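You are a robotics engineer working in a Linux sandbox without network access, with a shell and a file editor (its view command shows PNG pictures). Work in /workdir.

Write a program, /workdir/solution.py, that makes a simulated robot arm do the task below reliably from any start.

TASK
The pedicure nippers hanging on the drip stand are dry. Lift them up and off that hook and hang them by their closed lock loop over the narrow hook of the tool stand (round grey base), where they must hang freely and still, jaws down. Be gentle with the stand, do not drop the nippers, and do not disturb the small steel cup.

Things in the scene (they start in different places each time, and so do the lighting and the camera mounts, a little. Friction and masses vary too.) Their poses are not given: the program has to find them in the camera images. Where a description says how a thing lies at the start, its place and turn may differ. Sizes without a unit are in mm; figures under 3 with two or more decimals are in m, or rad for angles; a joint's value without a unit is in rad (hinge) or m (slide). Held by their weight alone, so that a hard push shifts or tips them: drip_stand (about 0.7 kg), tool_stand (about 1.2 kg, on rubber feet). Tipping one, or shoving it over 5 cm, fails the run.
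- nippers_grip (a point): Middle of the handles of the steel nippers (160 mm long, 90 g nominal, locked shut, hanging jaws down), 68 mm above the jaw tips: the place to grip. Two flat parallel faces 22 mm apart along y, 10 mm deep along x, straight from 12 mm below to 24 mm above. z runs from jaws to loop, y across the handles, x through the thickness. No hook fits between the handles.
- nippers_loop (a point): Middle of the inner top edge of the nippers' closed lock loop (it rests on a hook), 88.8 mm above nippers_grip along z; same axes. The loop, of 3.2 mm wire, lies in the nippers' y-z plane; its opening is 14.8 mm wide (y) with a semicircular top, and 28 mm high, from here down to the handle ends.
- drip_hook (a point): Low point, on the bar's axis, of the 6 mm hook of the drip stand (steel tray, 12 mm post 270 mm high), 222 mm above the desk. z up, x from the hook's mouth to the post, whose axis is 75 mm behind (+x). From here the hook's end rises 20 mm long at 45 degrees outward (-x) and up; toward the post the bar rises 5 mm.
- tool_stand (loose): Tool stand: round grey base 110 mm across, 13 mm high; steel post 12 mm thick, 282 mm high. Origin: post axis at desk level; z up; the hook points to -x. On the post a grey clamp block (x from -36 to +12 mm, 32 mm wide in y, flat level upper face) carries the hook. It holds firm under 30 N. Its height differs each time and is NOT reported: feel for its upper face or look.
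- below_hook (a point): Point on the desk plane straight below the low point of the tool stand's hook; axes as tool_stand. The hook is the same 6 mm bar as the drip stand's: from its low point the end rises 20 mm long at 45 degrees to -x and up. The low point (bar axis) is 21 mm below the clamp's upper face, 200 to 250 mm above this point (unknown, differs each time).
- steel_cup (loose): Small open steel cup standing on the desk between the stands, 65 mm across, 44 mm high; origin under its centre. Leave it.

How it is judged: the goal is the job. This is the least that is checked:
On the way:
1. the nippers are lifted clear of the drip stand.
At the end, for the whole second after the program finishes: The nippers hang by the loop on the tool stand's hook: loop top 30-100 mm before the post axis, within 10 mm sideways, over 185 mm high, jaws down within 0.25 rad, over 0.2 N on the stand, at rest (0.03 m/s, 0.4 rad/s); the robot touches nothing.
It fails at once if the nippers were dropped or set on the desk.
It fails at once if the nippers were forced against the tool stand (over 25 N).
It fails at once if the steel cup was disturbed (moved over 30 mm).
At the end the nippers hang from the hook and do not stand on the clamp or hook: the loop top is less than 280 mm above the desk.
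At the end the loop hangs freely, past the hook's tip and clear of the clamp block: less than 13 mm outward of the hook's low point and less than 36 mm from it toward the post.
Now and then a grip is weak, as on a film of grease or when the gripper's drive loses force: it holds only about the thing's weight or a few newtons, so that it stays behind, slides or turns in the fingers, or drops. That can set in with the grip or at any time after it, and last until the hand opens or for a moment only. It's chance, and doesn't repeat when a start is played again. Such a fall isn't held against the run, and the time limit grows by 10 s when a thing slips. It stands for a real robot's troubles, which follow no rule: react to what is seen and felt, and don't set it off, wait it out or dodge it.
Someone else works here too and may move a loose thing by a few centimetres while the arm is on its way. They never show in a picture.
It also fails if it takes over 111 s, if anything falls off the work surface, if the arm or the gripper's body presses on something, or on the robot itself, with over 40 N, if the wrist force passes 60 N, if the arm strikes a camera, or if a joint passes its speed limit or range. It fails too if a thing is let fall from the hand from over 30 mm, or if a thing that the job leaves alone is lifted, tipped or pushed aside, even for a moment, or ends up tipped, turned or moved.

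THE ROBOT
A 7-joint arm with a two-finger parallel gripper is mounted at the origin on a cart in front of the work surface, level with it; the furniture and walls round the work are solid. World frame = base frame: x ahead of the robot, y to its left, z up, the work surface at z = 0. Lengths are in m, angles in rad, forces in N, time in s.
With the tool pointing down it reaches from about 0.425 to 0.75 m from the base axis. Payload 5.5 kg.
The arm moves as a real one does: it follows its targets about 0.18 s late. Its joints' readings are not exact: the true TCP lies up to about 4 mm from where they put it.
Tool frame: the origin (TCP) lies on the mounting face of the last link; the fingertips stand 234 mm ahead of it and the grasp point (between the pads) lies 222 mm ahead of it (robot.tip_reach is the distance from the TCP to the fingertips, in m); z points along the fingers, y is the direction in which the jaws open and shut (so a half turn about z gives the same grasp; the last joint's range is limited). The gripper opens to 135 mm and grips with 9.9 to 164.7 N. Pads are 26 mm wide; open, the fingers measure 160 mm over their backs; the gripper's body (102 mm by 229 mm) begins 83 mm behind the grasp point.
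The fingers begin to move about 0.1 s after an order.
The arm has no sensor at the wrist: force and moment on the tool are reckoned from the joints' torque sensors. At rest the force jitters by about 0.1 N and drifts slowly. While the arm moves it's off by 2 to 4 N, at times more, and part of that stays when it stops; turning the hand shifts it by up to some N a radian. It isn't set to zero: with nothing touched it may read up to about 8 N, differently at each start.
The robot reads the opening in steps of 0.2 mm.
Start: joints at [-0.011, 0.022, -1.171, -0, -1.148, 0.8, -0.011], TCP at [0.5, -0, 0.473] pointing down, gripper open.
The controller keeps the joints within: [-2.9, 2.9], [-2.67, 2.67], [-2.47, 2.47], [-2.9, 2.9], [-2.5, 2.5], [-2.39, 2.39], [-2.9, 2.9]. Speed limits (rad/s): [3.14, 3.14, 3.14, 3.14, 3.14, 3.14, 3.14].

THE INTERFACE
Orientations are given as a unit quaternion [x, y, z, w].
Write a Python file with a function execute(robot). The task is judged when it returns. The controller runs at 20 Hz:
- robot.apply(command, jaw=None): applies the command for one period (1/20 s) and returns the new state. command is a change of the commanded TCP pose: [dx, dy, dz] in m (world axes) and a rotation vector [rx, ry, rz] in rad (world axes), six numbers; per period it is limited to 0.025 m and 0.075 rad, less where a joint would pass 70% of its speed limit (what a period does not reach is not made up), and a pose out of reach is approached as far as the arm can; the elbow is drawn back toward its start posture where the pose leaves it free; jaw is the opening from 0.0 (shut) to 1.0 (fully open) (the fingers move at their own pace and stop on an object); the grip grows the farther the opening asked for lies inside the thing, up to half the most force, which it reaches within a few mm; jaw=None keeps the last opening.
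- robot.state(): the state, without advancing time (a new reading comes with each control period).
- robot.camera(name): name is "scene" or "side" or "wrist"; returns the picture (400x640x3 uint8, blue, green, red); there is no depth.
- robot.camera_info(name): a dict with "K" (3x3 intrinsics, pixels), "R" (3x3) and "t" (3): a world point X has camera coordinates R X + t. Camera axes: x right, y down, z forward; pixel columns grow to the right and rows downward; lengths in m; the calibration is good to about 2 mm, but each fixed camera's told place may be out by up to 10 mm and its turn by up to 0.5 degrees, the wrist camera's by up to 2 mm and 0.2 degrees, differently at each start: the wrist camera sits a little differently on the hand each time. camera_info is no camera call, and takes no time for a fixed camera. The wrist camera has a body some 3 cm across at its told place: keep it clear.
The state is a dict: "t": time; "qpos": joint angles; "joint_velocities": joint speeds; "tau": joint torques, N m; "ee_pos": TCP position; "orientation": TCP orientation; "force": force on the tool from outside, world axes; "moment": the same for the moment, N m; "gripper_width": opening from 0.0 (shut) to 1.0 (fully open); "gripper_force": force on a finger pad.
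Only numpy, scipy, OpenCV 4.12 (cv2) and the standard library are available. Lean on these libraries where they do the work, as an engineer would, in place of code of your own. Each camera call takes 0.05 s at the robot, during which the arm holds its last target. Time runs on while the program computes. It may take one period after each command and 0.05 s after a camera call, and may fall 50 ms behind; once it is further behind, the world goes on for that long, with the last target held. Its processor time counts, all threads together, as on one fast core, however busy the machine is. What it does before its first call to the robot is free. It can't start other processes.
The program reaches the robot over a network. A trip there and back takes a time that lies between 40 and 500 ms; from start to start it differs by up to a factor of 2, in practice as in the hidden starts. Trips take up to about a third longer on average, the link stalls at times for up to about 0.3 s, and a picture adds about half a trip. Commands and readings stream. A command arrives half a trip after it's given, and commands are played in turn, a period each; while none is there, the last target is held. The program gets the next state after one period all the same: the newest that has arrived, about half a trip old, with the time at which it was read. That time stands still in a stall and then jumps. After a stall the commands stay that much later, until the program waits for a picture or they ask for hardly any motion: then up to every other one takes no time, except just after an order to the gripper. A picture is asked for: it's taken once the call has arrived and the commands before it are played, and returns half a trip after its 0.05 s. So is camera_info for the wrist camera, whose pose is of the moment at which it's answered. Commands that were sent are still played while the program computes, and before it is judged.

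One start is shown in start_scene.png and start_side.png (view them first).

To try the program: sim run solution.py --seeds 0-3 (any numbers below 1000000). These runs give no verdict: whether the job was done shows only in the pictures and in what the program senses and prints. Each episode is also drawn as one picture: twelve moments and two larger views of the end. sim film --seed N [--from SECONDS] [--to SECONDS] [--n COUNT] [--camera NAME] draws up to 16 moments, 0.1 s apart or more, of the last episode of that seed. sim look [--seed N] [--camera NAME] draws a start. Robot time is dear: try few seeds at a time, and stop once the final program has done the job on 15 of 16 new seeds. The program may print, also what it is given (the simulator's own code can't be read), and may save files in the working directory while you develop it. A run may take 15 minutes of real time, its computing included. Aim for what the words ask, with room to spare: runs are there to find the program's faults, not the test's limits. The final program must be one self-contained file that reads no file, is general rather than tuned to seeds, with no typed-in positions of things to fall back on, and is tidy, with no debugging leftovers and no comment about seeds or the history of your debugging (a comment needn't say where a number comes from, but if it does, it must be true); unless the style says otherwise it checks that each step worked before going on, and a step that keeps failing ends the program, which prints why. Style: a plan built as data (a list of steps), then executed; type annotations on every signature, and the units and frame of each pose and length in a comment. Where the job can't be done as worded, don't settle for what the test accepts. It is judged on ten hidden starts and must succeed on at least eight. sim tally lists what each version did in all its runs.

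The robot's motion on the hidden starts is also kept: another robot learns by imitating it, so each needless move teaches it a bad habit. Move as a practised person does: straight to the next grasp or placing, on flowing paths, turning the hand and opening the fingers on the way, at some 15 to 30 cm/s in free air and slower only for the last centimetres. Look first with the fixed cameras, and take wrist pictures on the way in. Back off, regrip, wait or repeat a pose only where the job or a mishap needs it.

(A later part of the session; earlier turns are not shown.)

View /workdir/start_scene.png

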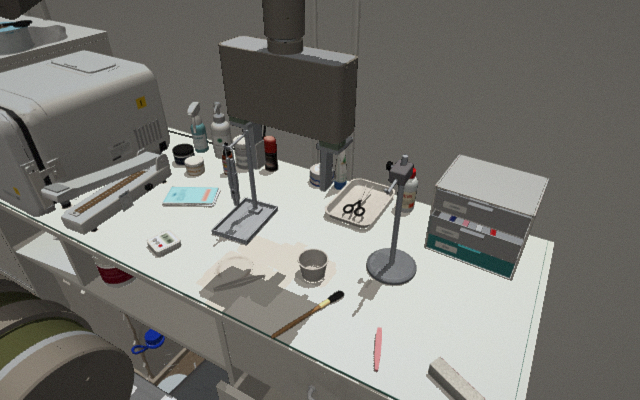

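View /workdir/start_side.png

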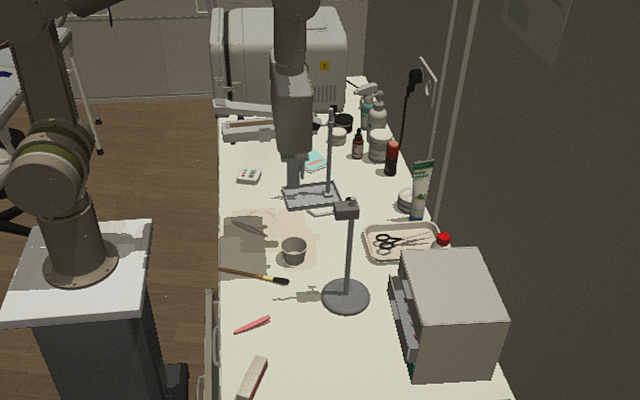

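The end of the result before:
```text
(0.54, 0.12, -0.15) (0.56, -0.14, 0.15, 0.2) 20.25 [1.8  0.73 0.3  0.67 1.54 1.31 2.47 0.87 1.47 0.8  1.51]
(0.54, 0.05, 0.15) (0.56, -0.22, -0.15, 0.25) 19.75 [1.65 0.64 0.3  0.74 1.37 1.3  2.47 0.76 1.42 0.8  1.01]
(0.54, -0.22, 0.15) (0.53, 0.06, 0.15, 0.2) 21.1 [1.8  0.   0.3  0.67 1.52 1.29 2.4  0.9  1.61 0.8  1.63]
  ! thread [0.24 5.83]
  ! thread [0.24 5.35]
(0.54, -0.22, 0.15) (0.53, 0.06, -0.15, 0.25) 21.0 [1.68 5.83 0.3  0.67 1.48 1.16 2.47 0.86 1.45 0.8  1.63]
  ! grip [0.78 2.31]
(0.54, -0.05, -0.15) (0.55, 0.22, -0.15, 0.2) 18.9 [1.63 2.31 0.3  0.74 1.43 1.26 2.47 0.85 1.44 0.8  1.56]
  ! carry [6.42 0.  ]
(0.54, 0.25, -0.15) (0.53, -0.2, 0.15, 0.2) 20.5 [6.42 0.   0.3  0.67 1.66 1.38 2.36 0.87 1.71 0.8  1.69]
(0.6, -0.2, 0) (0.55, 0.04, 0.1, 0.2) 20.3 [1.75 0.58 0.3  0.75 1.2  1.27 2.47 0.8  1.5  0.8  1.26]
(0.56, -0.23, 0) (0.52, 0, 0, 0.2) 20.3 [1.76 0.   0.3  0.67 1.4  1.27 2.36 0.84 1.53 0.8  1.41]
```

```bash
cd /workdir; cat part1.py part2.py part3.py > solution.py; python3 - <<'E'
import ast,re
s=open('solution.py').read();t=ast.parse(s)
for n in ast.walk(t):
    if isinstance(n,ast.FunctionDef):
        if n.returns is None or any(a.annotation is None and a.arg!='self' for a in n.args.args+n.args.kwonlyargs):print('annot',n.name)
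        if len(re.findall(r'\b'+n.name+r'\b',s))<2:print('unused',n.name)
for w in set(re.findall(r'\b[A-Z_]{4,}\b',s)):
    if len(re.findall(r'\b'+w+r'\b',s))<2:print('unused',w)
print(max(map(len,s.splitlines())),len(s.splitlines()))
E
sed -n '/= searches/,$p' solution.py
```

```text
unused execute
unused __call__
unused TM_CCOEFF_NORMED
unused INTER_CUBIC
118 1009
# ================================================================ searches
def find_on_desk(estimate: Estimate, views: Sequence[View], solid: str, postures: Sequence[Pose],
                 area: Sequence[Vector], step: float, covers: Sequence[str] = FINGERS) -> tuple[Array, int]:
    """Best world x, y (m) of a solid within an area (m, world x and y ranges), and its posture's index."""
    grid = np.stack(np.meshgrid(*[np.arange(*limits, step) for limits in area], [0.0], indexing="ij"), -1)[:, :, 0]
    strips = np.array_split(grid, int(np.ceil(np.ptp(area[1]) / 0.25)), axis=1)  # one outline serves a strip
    total = np.zeros((len(postures), *grid.shape[:2]))
    for view in views:
        score = EdgeScore(view, estimate.hidden(view, covers), 2)
        scores = np.array([np.hstack([estimate.scan(view, score, solid, posture, strip.reshape(-1, 3))
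                                      .reshape(strip.shape[:2]) for strip in strips]) for posture in postures])
        total += ndimage.maximum_filter(scores, (1, 3, 3)) + 0.2 * scores  # the cameras disagree a little
    posture, i, j = np.unravel_index(np.argmax(total), total.shape)
    return grid[i, j, :2], int(posture)


def find_drip_stand(estimate: Estimate, views: Sequence[View], area: Sequence[Vector], step: float) -> Array:
    """World x, y (m) and yaw (rad) of the drip stand."""
    postures = [pose(turn=(0, 0, yaw)) for yaw in STAND_YAWS]
    place, index = find_on_desk(estimate, views, "drip stand", postures, area, step)
    return np.r_[place, STAND_YAWS[index]]


def find_tool_hook(estimate: Estimate, views: Sequence[View], covers: Sequence[str] = FINGERS) -> Array:
    """Yaw (rad) and height (m, world z) of the hook on a tool stand whose post is known."""
    yaws = np.arange(STAND_YAWS[0], STAND_YAWS[-1], 0.03)
    shifts = np.outer(TOOL_HOOK_HEIGHTS, (0, 0, 1))
    hooks = [estimate.frame("tool stand") @ pose(turn=(0, 0, yaw)) @ pose((-HOOK_REACH, 0, 0)) for yaw in yaws]
    total = np.zeros((len(yaws), len(shifts)))
    for view in views:
        score = EdgeScore(view, estimate.hidden(view, covers), 1)
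        total += [estimate.scan(view, score, "tool hook", hook, shifts) for hook in hooks]
    i, j = np.unravel_index(np.argmax(total), total.shape)
    return np.array([yaws[i], TOOL_HOOK_HEIGHTS[j]])


def find_screw(estimate: Estimate, view: View, reach: Vector) -> Array | None:
    """Pixel of the nippers' dark screw, within `reach` (px: columns, rows) of where it is expected."""
    matrix = estimate.camera_matrix(view) @ estimate.frame("nippers", view)
    centre, *rim = project(matrix, SCREW + SCREW_RADIUS * np.array([(0, 0, 0), (0, 1, 0), (0, 0, 1)]))
    across, up = np.clip(np.linalg.norm(rim - centre, axis=1), 2, 9)
    half = round(1.4 * across)
    rows, columns = np.mgrid[-half:half + 1, -half:half + 1]
    spot = np.clip((np.hypot(columns / across, rows / up) - 1) * across, -0.8, 0.8).astype(np.float32)
    size = tuple(2 * (half + int(r)) + 1 for r in reach)
    centre = np.clip(np.rint(centre), 0, view.size - 1)
    patch = cv2.getRectSubPix(cv2.cvtColor(view.image, cv2.COLOR_BGR2GRAY), size, tuple(centre))
    match = cv2.resize(cv2.matchTemplate(patch, spot, cv2.TM_CCOEFF_NORMED), None, fx=8, fy=8,
                       interpolation=cv2.INTER_LANCZOS4)
    _, likeness, _, peak = cv2.minMaxLoc(match)
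    return centre + (np.array(peak) + 0.5) / 8 - 0.5 - reach if likeness > 0.7 else None


def find_in_hand(estimate: Estimate, views: Sequence[View], screw: Array | None) -> Pose:
    """Pose (hand frame) of nippers that slid or turned between the pads; `screw` is its pixel in views[0]."""
    hand, camera = estimate.frame("hand", views[0]), estimate.camera_matrix(views[0])
    scores = [EdgeScore(view, estimate.hidden(view, FINGERS), 1) for view in views]
    slides = box(np.arange(-14, 22, 0.7), (0,), np.arange(-86, 40, 0.7)) * MM  # nippers axes
    candidates = []
    for tilt in np.arange(-0.3, 2.0, 0.04):
        turned = pose(turn=(0, tilt - np.pi, 0))
        misses = np.zeros(len(slides)) if screw is None else np.linalg.norm(
            (project(camera @ hand @ turned, slides + SCREW) - screw) * (0.4, 1), axis=1)  # px
        chosen = np.arange(0, len(slides), 7) if screw is None else np.argsort(misses)[:80]
        shifts = slides[chosen] @ (hand @ turned)[:3, :3].T
        merit = sum(estimate.scan(view, score, "nippers", hand @ turned, shifts)
                    for view, score in zip(views, scores)) - 0.03 * misses[chosen] ** 2
        candidates.append((merit.max(), turned @ pose(slides[chosen[merit.argmax()]])))
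    return max(candidates, key=lambda candidate: candidate[0])[1]


def around(frame: Pose, reach: float) -> Array:
    """World x and y ranges (m) within `reach` (m) of a frame's origin."""
    return frame[:2, 3, None] + (-reach, reach)


# ================================================================ the arm
FREE_SPEED, NEAR_SPEED, HOOK_SPEED = 0.25, 0.10, 0.04  # m/s of the grasp point
TCP_SPEED = 0.30       # m/s
TURN_SPEED = 0.8       # rad/s of the hand
JOINT_SPEED = 1.6      # rad/s
JAW_SPEED = 0.07       # m/s of the opening
BRAKING_TIME = 0.6     # s, from FREE_SPEED to rest
BLEND = np.hanning(10)[1:-1]  # smooths a path over this many periods
SETTLE_PERIODS = 5     # for the arm to catch up with its target


class Leg(NamedTuple):
    """One stretch of a motion."""
    goal: Pose                 # hand, world frame
    speed: float               # m/s
    via: Array | None = None   # m, world frame: a point that the path bends toward


def joint_swing(joints: Array, change: Array) -> Array:
    """Least joint motion (rad) within the limits for a small hand motion (m and rad, world axes)."""
    jacobian = arm_jacobian(joints)
    swing = np.linalg.lstsq(jacobian, change, rcond=0.005)[0]
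    blocked = (np.abs(joints + swing) > JOINT_LIMITS) & (joints * swing > 0)
    return np.linalg.lstsq(jacobian * ~blocked, change, rcond=0.005)[0]


class Arm:
    """Smooth motions and pictures, on top of the robot's stream of commands."""

    def __init__(self, robot: Any) -> None:
        self.robot = robot
        self.target = self.hand()      # commanded hand pose, world frame
        self.jaw = FULL_OPENING        # commanded opening, m
        self.cameras = {}              # name: intrinsics (px), pose as in View.camera
        for name in ("scene", "side", "wrist"):
            info = robot.camera_info(name)
            camera = inverse(pose(info["t"], Rotation.from_matrix(info["R"]).as_rotvec()))
            self.cameras[name] = np.array(info["K"]), inverse(self.hand()) @ camera if name == "wrist" else camera

    def hand(self) -> Pose:
        """Reported pose of the hand, world frame."""
        state = self.robot.state()
        return pose(state["ee_pos"], Rotation.from_quat(state["orientation"]).as_rotvec()) @ pose((0, 0, GRASP_REACH))

    def opening(self) -> float:
        """Gap between the pads (m, along hand y)."""
        return self.robot.state()["gripper_width"] * FULL_OPENING

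    def grip_force(self) -> float:
        """Force on a pad (N)."""
        return self.robot.state()["gripper_force"]

    def picture(self, name: str) -> View:
        image = self.robot.camera(name)
        if distance(self.hand(), self.target) > 15 * MM:
            self.check_arrival()
            image = self.robot.camera(name)
        return View(name, image, *self.cameras[name], self.hand(), self.opening())

    def check_arrival(self) -> None:
        """If the hand stays off its target, the controller left out some motion: go on from where it is."""
        def arrived() -> bool:
            hand = self.hand()
            return distance(hand, self.target) < 2.5 * MM and np.linalg.norm(turn_between(hand, self.target)) < 0.012

        if not self.wait_for(arrived, 1.2):
            self.target = self.hand()

    def send(self, target: Pose, opening: float | None = None, speed: float = JAW_SPEED) -> dict[str, Any]:
        """Command a hand pose (world) for one period, moving the jaws toward an opening (m, at m/s)."""
        if opening is not None:
            self.jaw += np.clip(opening - self.jaw, -speed * PERIOD, speed * PERIOD)
        shift = transform(target, (0, 0, -GRASP_REACH)) - transform(self.target, (0, 0, -GRASP_REACH))
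        command, self.target = np.r_[shift, turn_between(self.target, target)], target
        return self.robot.apply(command, jaw=float(np.clip(self.jaw / FULL_OPENING, 0, 1)))

    def set_jaws(self, opening: float, speed: float = JAW_SPEED) -> None:
        """Bring the order to the jaws to an opening (m) at a speed (m/s), with the hand at rest."""
        while abs(self.jaw - opening) > 1e-6:
            self.send(self.target, opening, speed)

    def wait_for(self, condition: Callable[[], bool], timeout: float) -> bool:
        """Hold still until a condition is met, for at most `timeout` s."""
        for _ in range(round(timeout / PERIOD)):
            if condition():
                return True
            self.send(self.target)
        return False

    def path(self, legs: Sequence[Leg]) -> list[Pose]:
        """Hand poses (world), one per period, through the legs without a stop."""
        def at(row: Array) -> Pose:
            return pose(row[:3], row[3:]) @ pose(-self.target[:3, 3]) @ self.target

        joints = np.array(self.robot.state()["qpos"])
        rows, times = [np.r_[self.target[:3, 3], 0, 0, 0]], [0.0]  # position (m) and turn so far (rad)
        for leg in legs:
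            start, end = rows[-1], np.r_[leg.goal[:3, 3], turn_between(self.target, leg.goal)]
            bend = (start + end) / 2
            if leg.via is not None:
                bend[:3] = leg.via
            for u in np.linspace(0, 1, 4 + int(np.linalg.norm((end - start)[:3]) / (8 * MM)))[1:]:
                row = (1 - u) ** 2 * start + 2 * u * (1 - u) * bend + u ** 2 * end
                change = row - rows[-1]
                swing = joint_swing(joints, change)
                joints = joints + swing
                rows.append(row)
                tcp_shift = transform(at(row) - at(rows[-2]), (0, 0, -GRASP_REACH))
                times.append(times[-1] + max(np.linalg.norm(change[:3]) / leg.speed,
                                             np.linalg.norm(tcp_shift) / TCP_SPEED,
                                             np.linalg.norm(change[3:]) / TURN_SPEED,
                                             np.abs(swing).max() / JOINT_SPEED, 1e-6))
        braking = min(times[-1], BRAKING_TIME * legs[-1].speed / FREE_SPEED) + 1e-6
        ticks = np.arange(PERIOD, times[-1] + braking / 2 + PERIOD, PERIOD)
        ticks -= np.clip(ticks - times[-1] + braking / 2, 0, braking) ** 2 / (2 * braking)
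        samples = np.column_stack([np.interp(ticks, times, column) for column in np.array(rows).T])
        samples = np.vstack([[rows[0]] * (len(BLEND) // 2), samples, [rows[-1]] * (len(BLEND) // 2)])
        return [at(row) for row in ndimage.convolve1d(samples, BLEND / BLEND.sum(), axis=0, mode="nearest")]

    def move(self, legs: Sequence[Leg], opening: float | None = None, force_limit: float = 20.0) -> bool:
        """Travel the legs; if the force changes by over `force_limit` (N), back off and return False."""
        resting, path = np.array(self.robot.state()["force"]), self.path(legs)
        for count, target in enumerate(path + [path[-1]] * SETTLE_PERIODS):
            if np.linalg.norm(self.send(target, opening)["force"] - resting) > force_limit:
                way_back = path[:count + 1][:-16:-1]
                for earlier in way_back + [way_back[-1]] * SETTLE_PERIODS:
                    self.send(earlier)
                return False
        return True


# ================================================================ the job
GRIP_TILT = np.radians(49)             # of the fingers from straight down: the gripper's body clears the hook
SIGHT_TILT = np.radians(38)            # the same while looking at the hanging nippers
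HANG_TILTS = np.radians((45, 55))      # its range at a hook, however the nippers sit in the hand
UPRIGHT = 0.035                        # rad from world z: let go at more than this, the nippers swing
GRIP_POINT = MM * np.array([-6, 0, 2])       # grasp point, nippers frame
GRIP_APPROACH = MM * np.array([-28, 0, 20])  # the same, where the slow approach begins
SIGHT_POINT = MM * np.array([-62, 0, -30])   # grasp point, hook frame, to see the hanging nippers
OUTLOOK = MM * np.array([-46, 15, 38])       # grasp point, hook frame, high enough to see the hook ...
OUTLOOK_ASIDE = 120 * MM                     # ... and this far along hook y, to see past the fingers
CROSSING_X = 0.50                            # m, world x: nearer in, the wrist passes over the base
WRIST_RADIUS = 0.185                         # m, level, from the base's axis to the last wrist bend
WIDE, NARROW, SQUEEZED = 64 * MM, 40 * MM, 12 * MM  # openings, along hand y
FIRM_GRIP = 40.0                             # N on a pad

# Stations of the loop top in the hook frame.  They lie on one line along the hook's
# end, because the joints stick and the hand strays wherever it changes direction.
LOOP_FAR = MM * np.array([-62, 0, 69])
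LOOP_LINED_UP = MM * np.array([-47, 0, 56])
LOOP_OUTSIDE = MM * np.array([-30, 0, 42])
LOOP_RAISED = MM * np.array([-3, 0, 15])
LOOP_LOWERED = MM * np.array([3, 0, 7.5])
THREADED = MM * np.array([(-10, -5, -1), (25, 5, 24)])  # its bounds, hook frame, with the bar through the loop

STAND_SCATTER = MM * np.array([12, 7])  # world x, y: how far two measurements of a still stand may differ
STAND_SEEN, NIPPERS_SEEN, SCREW_SEEN = 0.55, 0.45, 0.72  # least share of an outline that must lie on edges
SCREW_STILL, SWING_STILL = 0.8, 2.4     # px in the wrist picture: less motion is no slip, and no swing
DRIP_SOLIDS = ("drip stand", "drip hook", *NIPPERS)
TOOL_SOLIDS = ("tool stand", "tool hook", *NIPPERS)
IN_HAND = (*FINGERS, "nippers")


class StepFailed(Exception):
    """A step did not work."""


class NippersLost(StepFailed):
    """The nippers are not where the step needs them."""


def require(condition: bool, why: str, failure: type[StepFailed] = StepFailed) -> None:
    if not condition:
        raise failure(why)


def tilted(position: Vector, tilt: float) -> Pose:
    """Hand at a position (m, parent frame), its fingers tilted (rad) from -z toward +x."""
    return pose(position, (0, np.pi - tilt, 0))


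def reachable(frame: Pose, point: Vector, tilt: float, carried: Vector = (0, 0, 0),
              give: float = np.radians(22)) -> Pose:
    """Hand pose (world) that puts `carried` (m, hand frame) at `point` (m, in `frame`) with a tilt (rad).

    The tilt gives way, by up to `give` rad, where the wrist would come too near the base's axis.
    """
    for angle in np.linspace(tilt, tilt - give, 45):
        hand = frame @ tilted(point, angle) @ pose(np.negative(carried))
< truncated lines 271-296 >
...one, force_limit: float = 20.0) -> None:
        """Take the true hand along the legs, and the jaws to an opening (m) on the way."""
        commands = [leg._replace(goal=self.estimate.command_for(leg.goal)) for leg in legs]
        require(self.arm.move(commands, opening, force_limit), "the hand met resistance")

    def in_hand(self) -> Pose:
        """Pose of the nippers in the hand frame."""
        return inverse(self.estimate.frame("hand")) @ self.estimate.frame("nippers")

    def loop_at(self, hook: str) -> Array:
        """Position (m) of the loop top in a hook's frame."""
        return transform(inverse(self.estimate.frame(hook)) @ self.estimate.frame("nippers"), (0, 0, LOOP_TOP))

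    def hand_for(self, hook: str, loop: Array) -> Pose:
        """Hand pose (world) that holds the nippers jaws down with the loop top at `loop` (m, hook frame)."""
        held = self.in_hand()
        tilt = np.clip(np.arctan2(-held[0, 2], -held[2, 2]), *HANG_TILTS)
        middle = transform(held, (0, 0, LOOP_TOP - LOOP_MIDDLE))  # m, hand frame: any slant turns about it
        return reachable(self.estimate.frame(hook), loop - (0, 0, LOOP_MIDDLE), tilt, middle)

    def outlook(self) -> Pose:
        """Hand pose (world) between the stands from which the wrist camera sees the tool stand's hook."""
        hook = self.estimate.frame("tool hook")
        side = np.sign(self.estimate.frame("drip hook")[1, 3] - hook[1, 3])
        point = OUTLOOK + (0, side * OUTLOOK_ASIDE, 0)
        point[0] += np.clip(CROSSING_X - transform(hook, point)[0], 0, 35 * MM)
        return reachable(hook, point, GRIP_TILT)

    def close_jaws(self) -> None:
        """Squeeze the handles; from here on the nippers move with the hand."""
        self.arm.set_jaws(SQUEEZED)
        self.arm.wait_for(lambda: self.arm.opening() < HANDLE_WIDTH + 1 * MM, 1.5)
        self.arm.wait_for(lambda: self.arm.grip_force() > FIRM_GRIP, 0.4)  # the force builds up
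        self.estimate.hand_moved(self.arm.hand())
        held, self.screw = self.in_hand(), None
        squared = pose(held[:3, 3] * (1, 0, 1), (0, np.arctan2(held[0, 2], held[2, 2]), 0))  # by the pads
        self.estimate.attach_nippers("hand", squared, spread((1, 0.3, 1.5), (0.003, 0.015, 0.003)), LOOP_TOP)
        require(abs(self.arm.opening() - HANDLE_WIDTH) < 3 * MM, "the jaws did not close on the handles")
        require(self.arm.grip_force() > FIRM_GRIP, "the grip is weak")

    def let_go(self) -> None:
        """Open the jaws until the pads are off the handles."""
        self.arm.set_jaws(NARROW)
        require(self.arm.wait_for(lambda: self.arm.opening() > HANDLE_WIDTH + 2 * MM, 2.0), "the jaws did not open")

    def check_grip(self, view: View) -> bool:
        """Whether the nippers sit in the hand as before; if they slipped, measure how they sit now."""
        require(self.arm.opening() > SQUEEZED + 2 * MM, "the nippers slipped out of the hand", NippersLost)
        before, self.screw = self.screw, find_screw(self.estimate, view, (5, 5))
        if self.screw is not None and (before is None or np.linalg.norm(self.screw - before) < SCREW_STILL):
            return True
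        self.screw = find_screw(self.estimate, view, (14, 130))
        side = self.look("side")
        self.estimate.attach_nippers("hand", find_in_hand(self.estimate, [view, side], self.screw),
                                     spread((3, 0.2, 3), (0.003, 0.04, 0.003)))
        self.estimate.fit(side, ("nippers",), search=False)
        return False

    def check_tool_stand(self, view: View) -> bool:
        """Fit the tool stand and the held nippers to a wrist picture; returns whether the stand stayed put."""
        estimate, before = self.estimate, self.estimate.frame("tool stand")
        place, _ = find_on_desk(estimate, [view], "tool stand", [pose()], around(before, 80 * MM), 2 * MM, IN_HAND)
        estimate.reset("tool stand", place, np.full(2, 5 * MM))
        seen = estimate.fit(view, ("tool stand", *NIPPERS))
        if seen["tool stand"] < STAND_SEEN:
            estimate.reset("tool stand", before[:2, 3])
            raise StepFailed("the tool stand is not to be seen")
        return bool(np.linalg.norm((estimate.frame("tool stand") - before)[:2, 3] / STAND_SCATTER) < 1)

    # ---- the steps of the job
    def survey(self) -> None:
        """Find both stands with the fixed cameras."""
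        estimate = self.estimate = Estimate()
        views = [self.look("scene"), self.look("side")]
        drip = find_drip_stand(estimate, views, WORK_AREA, 7 * MM)
        tool, _ = find_on_desk(estimate, views, "tool stand", [pose()], WORK_AREA, 6 * MM)
        estimate.reset("drip stand", drip)
        estimate.reset("tool stand", tool)
        estimate.hang_nippers("drip hook")
        far_to_near = (*DRIP_SOLIDS, "tool stand") if drip[1] > tool[1] else ("tool stand", *DRIP_SOLIDS)
        seen = [estimate.fit(view, far_to_near) for view in views]
        for stand in ("drip stand", "tool stand"):
            require(max(shares[stand] for shares in seen) > STAND_SEEN, f"the {stand} is not to be seen")
        estimate.reset("tool hook", find_tool_hook(estimate, views))

    def approach(self) -> None:
        """Swing the hand in before the hanging nippers."""
        here, goal = self.arm.target[:3, 3], reachable(self.estimate.frame("drip hook"), SIGHT_POINT, SIGHT_TILT)
        via = np.array([min(goal[0, 3], here[0]), (goal[1, 3] + 2 * here[1]) / 3, here[2]])
        self.move(Leg(goal, FREE_SPEED, via), opening=WIDE)

    def sight_nippers(self) -> None:
        """Measure the drip stand and the nippers on it with the wrist camera."""
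        estimate, view = self.estimate, self.look()
        estimate.hang_nippers("drip hook")
        expected = estimate.frame("drip stand")
        found = find_drip_stand(estimate, [view], around(expected, 60 * MM), 3 * MM)
        if np.linalg.norm(found[:2] - expected[:2, 3]) > 10 * MM:
            estimate.reset("drip stand", found)
        seen = estimate.fit(view, DRIP_SOLIDS)
        require(seen["drip stand"] > STAND_SEEN and nippers_seen(seen), "no nippers are seen on the drip stand")
        self.arm.check_arrival()

    def grip(self) -> None:
        """Close the jaws on the flats of the handles."""
        upright = self.estimate.frame("drip hook")
        upright[:3, 3] = self.estimate.frame("nippers")[:3, 3]
        before = reachable(upright, GRIP_APPROACH, GRIP_TILT)
        goal = reachable(upright, GRIP_POINT, GRIP_TILT, give=np.radians(3))
        lead_in = [Leg(before, FREE_SPEED)] if distance(self.arm.target, goal) > distance(before, goal) else []
        self.move(*lead_in, Leg(goal, NEAR_SPEED), opening=NARROW)
        self.close_jaws()

    def lift(self) -> None:
        """Raise the loop off the bar and see that the nippers came along."""
        self.move(Leg(self.hand_for("drip hook", LOOP_RAISED), HOOK_SPEED))
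        view = self.look()
        unmoved = self.check_grip(view)
        self.estimate.fit(view, DRIP_SOLIDS)
        require(unmoved and self.loop_at("drip hook")[2] > LOOP_RAISED[2] - 5 * MM, "the nippers slid in the fingers")
        require(self.arm.grip_force() > FIRM_GRIP, "the grip is weak")

    def carry(self) -> None:
        """Draw the loop off the hook and carry the nippers in an arc toward the tool stand."""
        outside, goal = self.hand_for("drip hook", LOOP_OUTSIDE), self.outlook()
        via = np.array([outside[0, 3] - 20 * MM, (outside[1, 3] + goal[1, 3]) / 2, goal[2, 3]])
        self.move(Leg(outside, 1.5 * HOOK_SPEED), Leg(goal, FREE_SPEED, via))

    def sight_hook(self) -> None:
        """Measure the tool stand anew, as it may have been moved, and its hook's yaw and height."""
        view = self.look()
        self.check_grip(view)
        self.check_tool_stand(view)
        yaw, height = self.estimate.mean[SLOTS["tool hook"]]
        self.estimate.reset("tool hook", find_tool_hook(self.estimate, [view], IN_HAND))
        if self.estimate.fit(view, TOOL_SOLIDS, search=False)["tool hook"] < STAND_SEEN:
            self.estimate.reset("tool hook", (yaw, height + 20 * MM))  # look from higher up next
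            raise StepFailed("the tool stand's hook is not to be seen")

    def line_up(self) -> None:
        """Bring the loop before the hook's tip and check the stand and the grip once more."""
        here, far = self.arm.target[:3, 3], self.hand_for("tool hook", LOOP_FAR)
        via = np.array([far[0, 3] - 10 * MM, (here[1] + 2 * far[1, 3]) / 3, (here[2] + far[2, 3]) / 2])
        self.move(Leg(far, FREE_SPEED, via), Leg(self.hand_for("tool hook", LOOP_LINED_UP), 0.7 * NEAR_SPEED))
        view = self.look()
        self.check_grip(view)
        require(self.check_tool_stand(view), "the tool stand has been moved")
        self.arm.check_arrival()

    def thread(self) -> None:
        """Slide the loop down over the hook's end, and see that the bar runs through it."""
        self.entry = self.hand_for("tool hook", LOOP_LINED_UP)
        self.move(Leg(self.hand_for("tool hook", LOOP_OUTSIDE), 1.5 * HOOK_SPEED),
                  Leg(self.hand_for("tool hook", LOOP_LOWERED), HOOK_SPEED), force_limit=8.0)
        view = self.look()
        self.check_grip(view)
        require(self.check_tool_stand(view), "the tool stand has been moved")
        loop = self.loop_at("tool hook")
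        require(np.all((THREADED[0] < loop) & (loop < THREADED[1])), "the loop is not over the hook")

    def release(self) -> None:
        """Leave the nippers on the hook."""
        self.released = self.estimate.frame("hand")
        slant = np.arccos(min(self.estimate.frame("nippers")[2, 2], 1.0))
        self.let_go()
        require(slant < UPRIGHT, "the nippers had to be let go aslant, so they swing")

    def withdraw(self) -> None:
        """Back the open hand away from the nippers."""
        goal = reachable(self.estimate.frame("tool hook"), SIGHT_POINT, SIGHT_TILT)
        self.move(Leg(goal, FREE_SPEED), opening=WIDE)

    def confirm(self) -> None:
        """Watch the nippers until they are seen to hang still on the tool stand."""
        track = []  # px: the screw in the latest pictures
        for _ in range(10):
            view = self.look()
            self.estimate.hang_nippers("tool hook", play=6.0)
            screw = find_screw(self.estimate, view, (15, 25))
            track = track if screw is None else track[-3:] + [screw]
            if len(track) == 4 and np.ptp(track, axis=0).max() < SWING_STILL:
                break
        else:
            require(not track, "the nippers keep swinging")
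        require(bool(track) and nippers_seen(self.estimate.fit(view, TOOL_SOLIDS)),
                "no nippers are seen on the tool stand", NippersLost)

    # ---- the steps after a mishap
    def put_back(self) -> None:
        """Let the nippers hang on the drip stand again, for a new grip."""
        way = LOOP_LOWERED - self.loop_at("drip hook")  # m, hook frame
        if self.estimate.holder == "hand" and way[2] < -2 * MM:
            shift = self.estimate.frame("drip hook")[:3, :3] @ np.clip(way, (0, 0, -8 * MM), (4 * MM, 0, 0))
            self.move(Leg(pose(shift) @ self.estimate.frame("hand"), HOOK_SPEED))
        self.let_go()

    def steady(self) -> None:
        """Calm the swinging nippers: lean one pad lightly against them, then ease it away."""
        self.move(Leg(self.released @ pose((0, 5.5 * MM, 0)), NEAR_SPEED), opening=NARROW, force_limit=8.0)
        self.arm.set_jaws(HANDLE_WIDTH + 2 * MM, speed=20 * MM)
        self.arm.set_jaws(NARROW - 3 * MM, speed=7 * MM)

    def back_out(self) -> None:
        """Leave the hook the way the loop came, and return to where the hook can be seen."""
        self.step_aside(Leg(self.entry, 1.5 * HOOK_SPEED))

    def step_aside(self, *lead_in: Leg) -> None:
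        """Return to where the tool stand's hook can be seen."""
        hook, goal = self.estimate.frame("tool hook"), self.outlook()
        start = lead_in[-1].goal if lead_in else self.estimate.frame("hand")
        loop = transform(inverse(hook) @ start @ self.in_hand(), (0, 0, LOOP_TOP))  # m, hook frame
        retreat = max(loop[0] - LOOP_OUTSIDE[0], 0) if abs(loop[1]) < OUTLOOK_ASIDE / 2 else 0
        clear = pose(-retreat * hook[:3, 0]) @ start  # straight back, until the nippers can pass the tip
        via = np.array([clear[0, 3] - 20 * MM, clear[1, 3], (clear[2, 3] + goal[2, 3]) / 2])
        self.move(*lead_in, Leg(clear, NEAR_SPEED), Leg(goal, FREE_SPEED, via))


# ================================================================ the plan
class Step(NamedTuple):
    name: str
    action: Callable[[Job], None]
    then: str               # the next step, or "done"
    otherwise: str          # the step to go on from after a failure, or "stop"
    if_lost: str = "stop"   # the same, if the nippers are gone


PLAN = [
    Step("survey", Job.survey, then="approach", otherwise="survey"),
    Step("approach", Job.approach, then="sight nippers", otherwise="survey"),
    Step("sight nippers", Job.sight_nippers, then="grip", otherwise="approach"),
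    Step("grip", Job.grip, then="lift", otherwise="put back"),
    Step("lift", Job.lift, then="carry", otherwise="put back", if_lost="put back"),
    Step("carry", Job.carry, then="sight hook", otherwise="carry"),
    Step("sight hook", Job.sight_hook, then="line up", otherwise="step aside", if_lost="approach"),
    Step("line up", Job.line_up, then="thread", otherwise="step aside"),
    Step("thread", Job.thread, then="release", otherwise="back out", if_lost="release"),
    Step("release", Job.release, then="withdraw", otherwise="steady"),
    Step("withdraw", Job.withdraw, then="confirm", otherwise="withdraw"),
    Step("confirm", Job.confirm, then="done", otherwise="steady"),
    # Only after a mishap:
    Step("put back", Job.put_back, then="sight nippers", otherwise="put back"),
    Step("steady", Job.steady, then="withdraw", otherwise="withdraw"),
    Step("back out", Job.back_out, then="sight hook", otherwise="back out"),
    Step("step aside", Job.step_aside, then="sight hook", otherwise="step aside"),
]
MAX_FAILURES = 4  # of any one step


def execute(robot: Any) -> None:
    """Run the plan until the job is done or a step keeps failing."""
    job, steps, failures = Job(robot), {step.name: step for step in PLAN}, Counter()
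    name = PLAN[0].name
    while name != "done":
        step = steps[name]
        try:
            step.action(job)
            name = step.then
        except StepFailed as failure:
            failures[step.name] += 1
            name = step.if_lost if isinstance(failure, NippersLost) else step.otherwise
            if name == "stop" or failures[step.name] >= MAX_FAILURES:
                print(f"Giving up at step '{step.name}': {failure}.")
                return
            print(f"Step '{step.name}': {failure}; going on with '{name}'.")
    print("The nippers hang still on the tool stand.")
```

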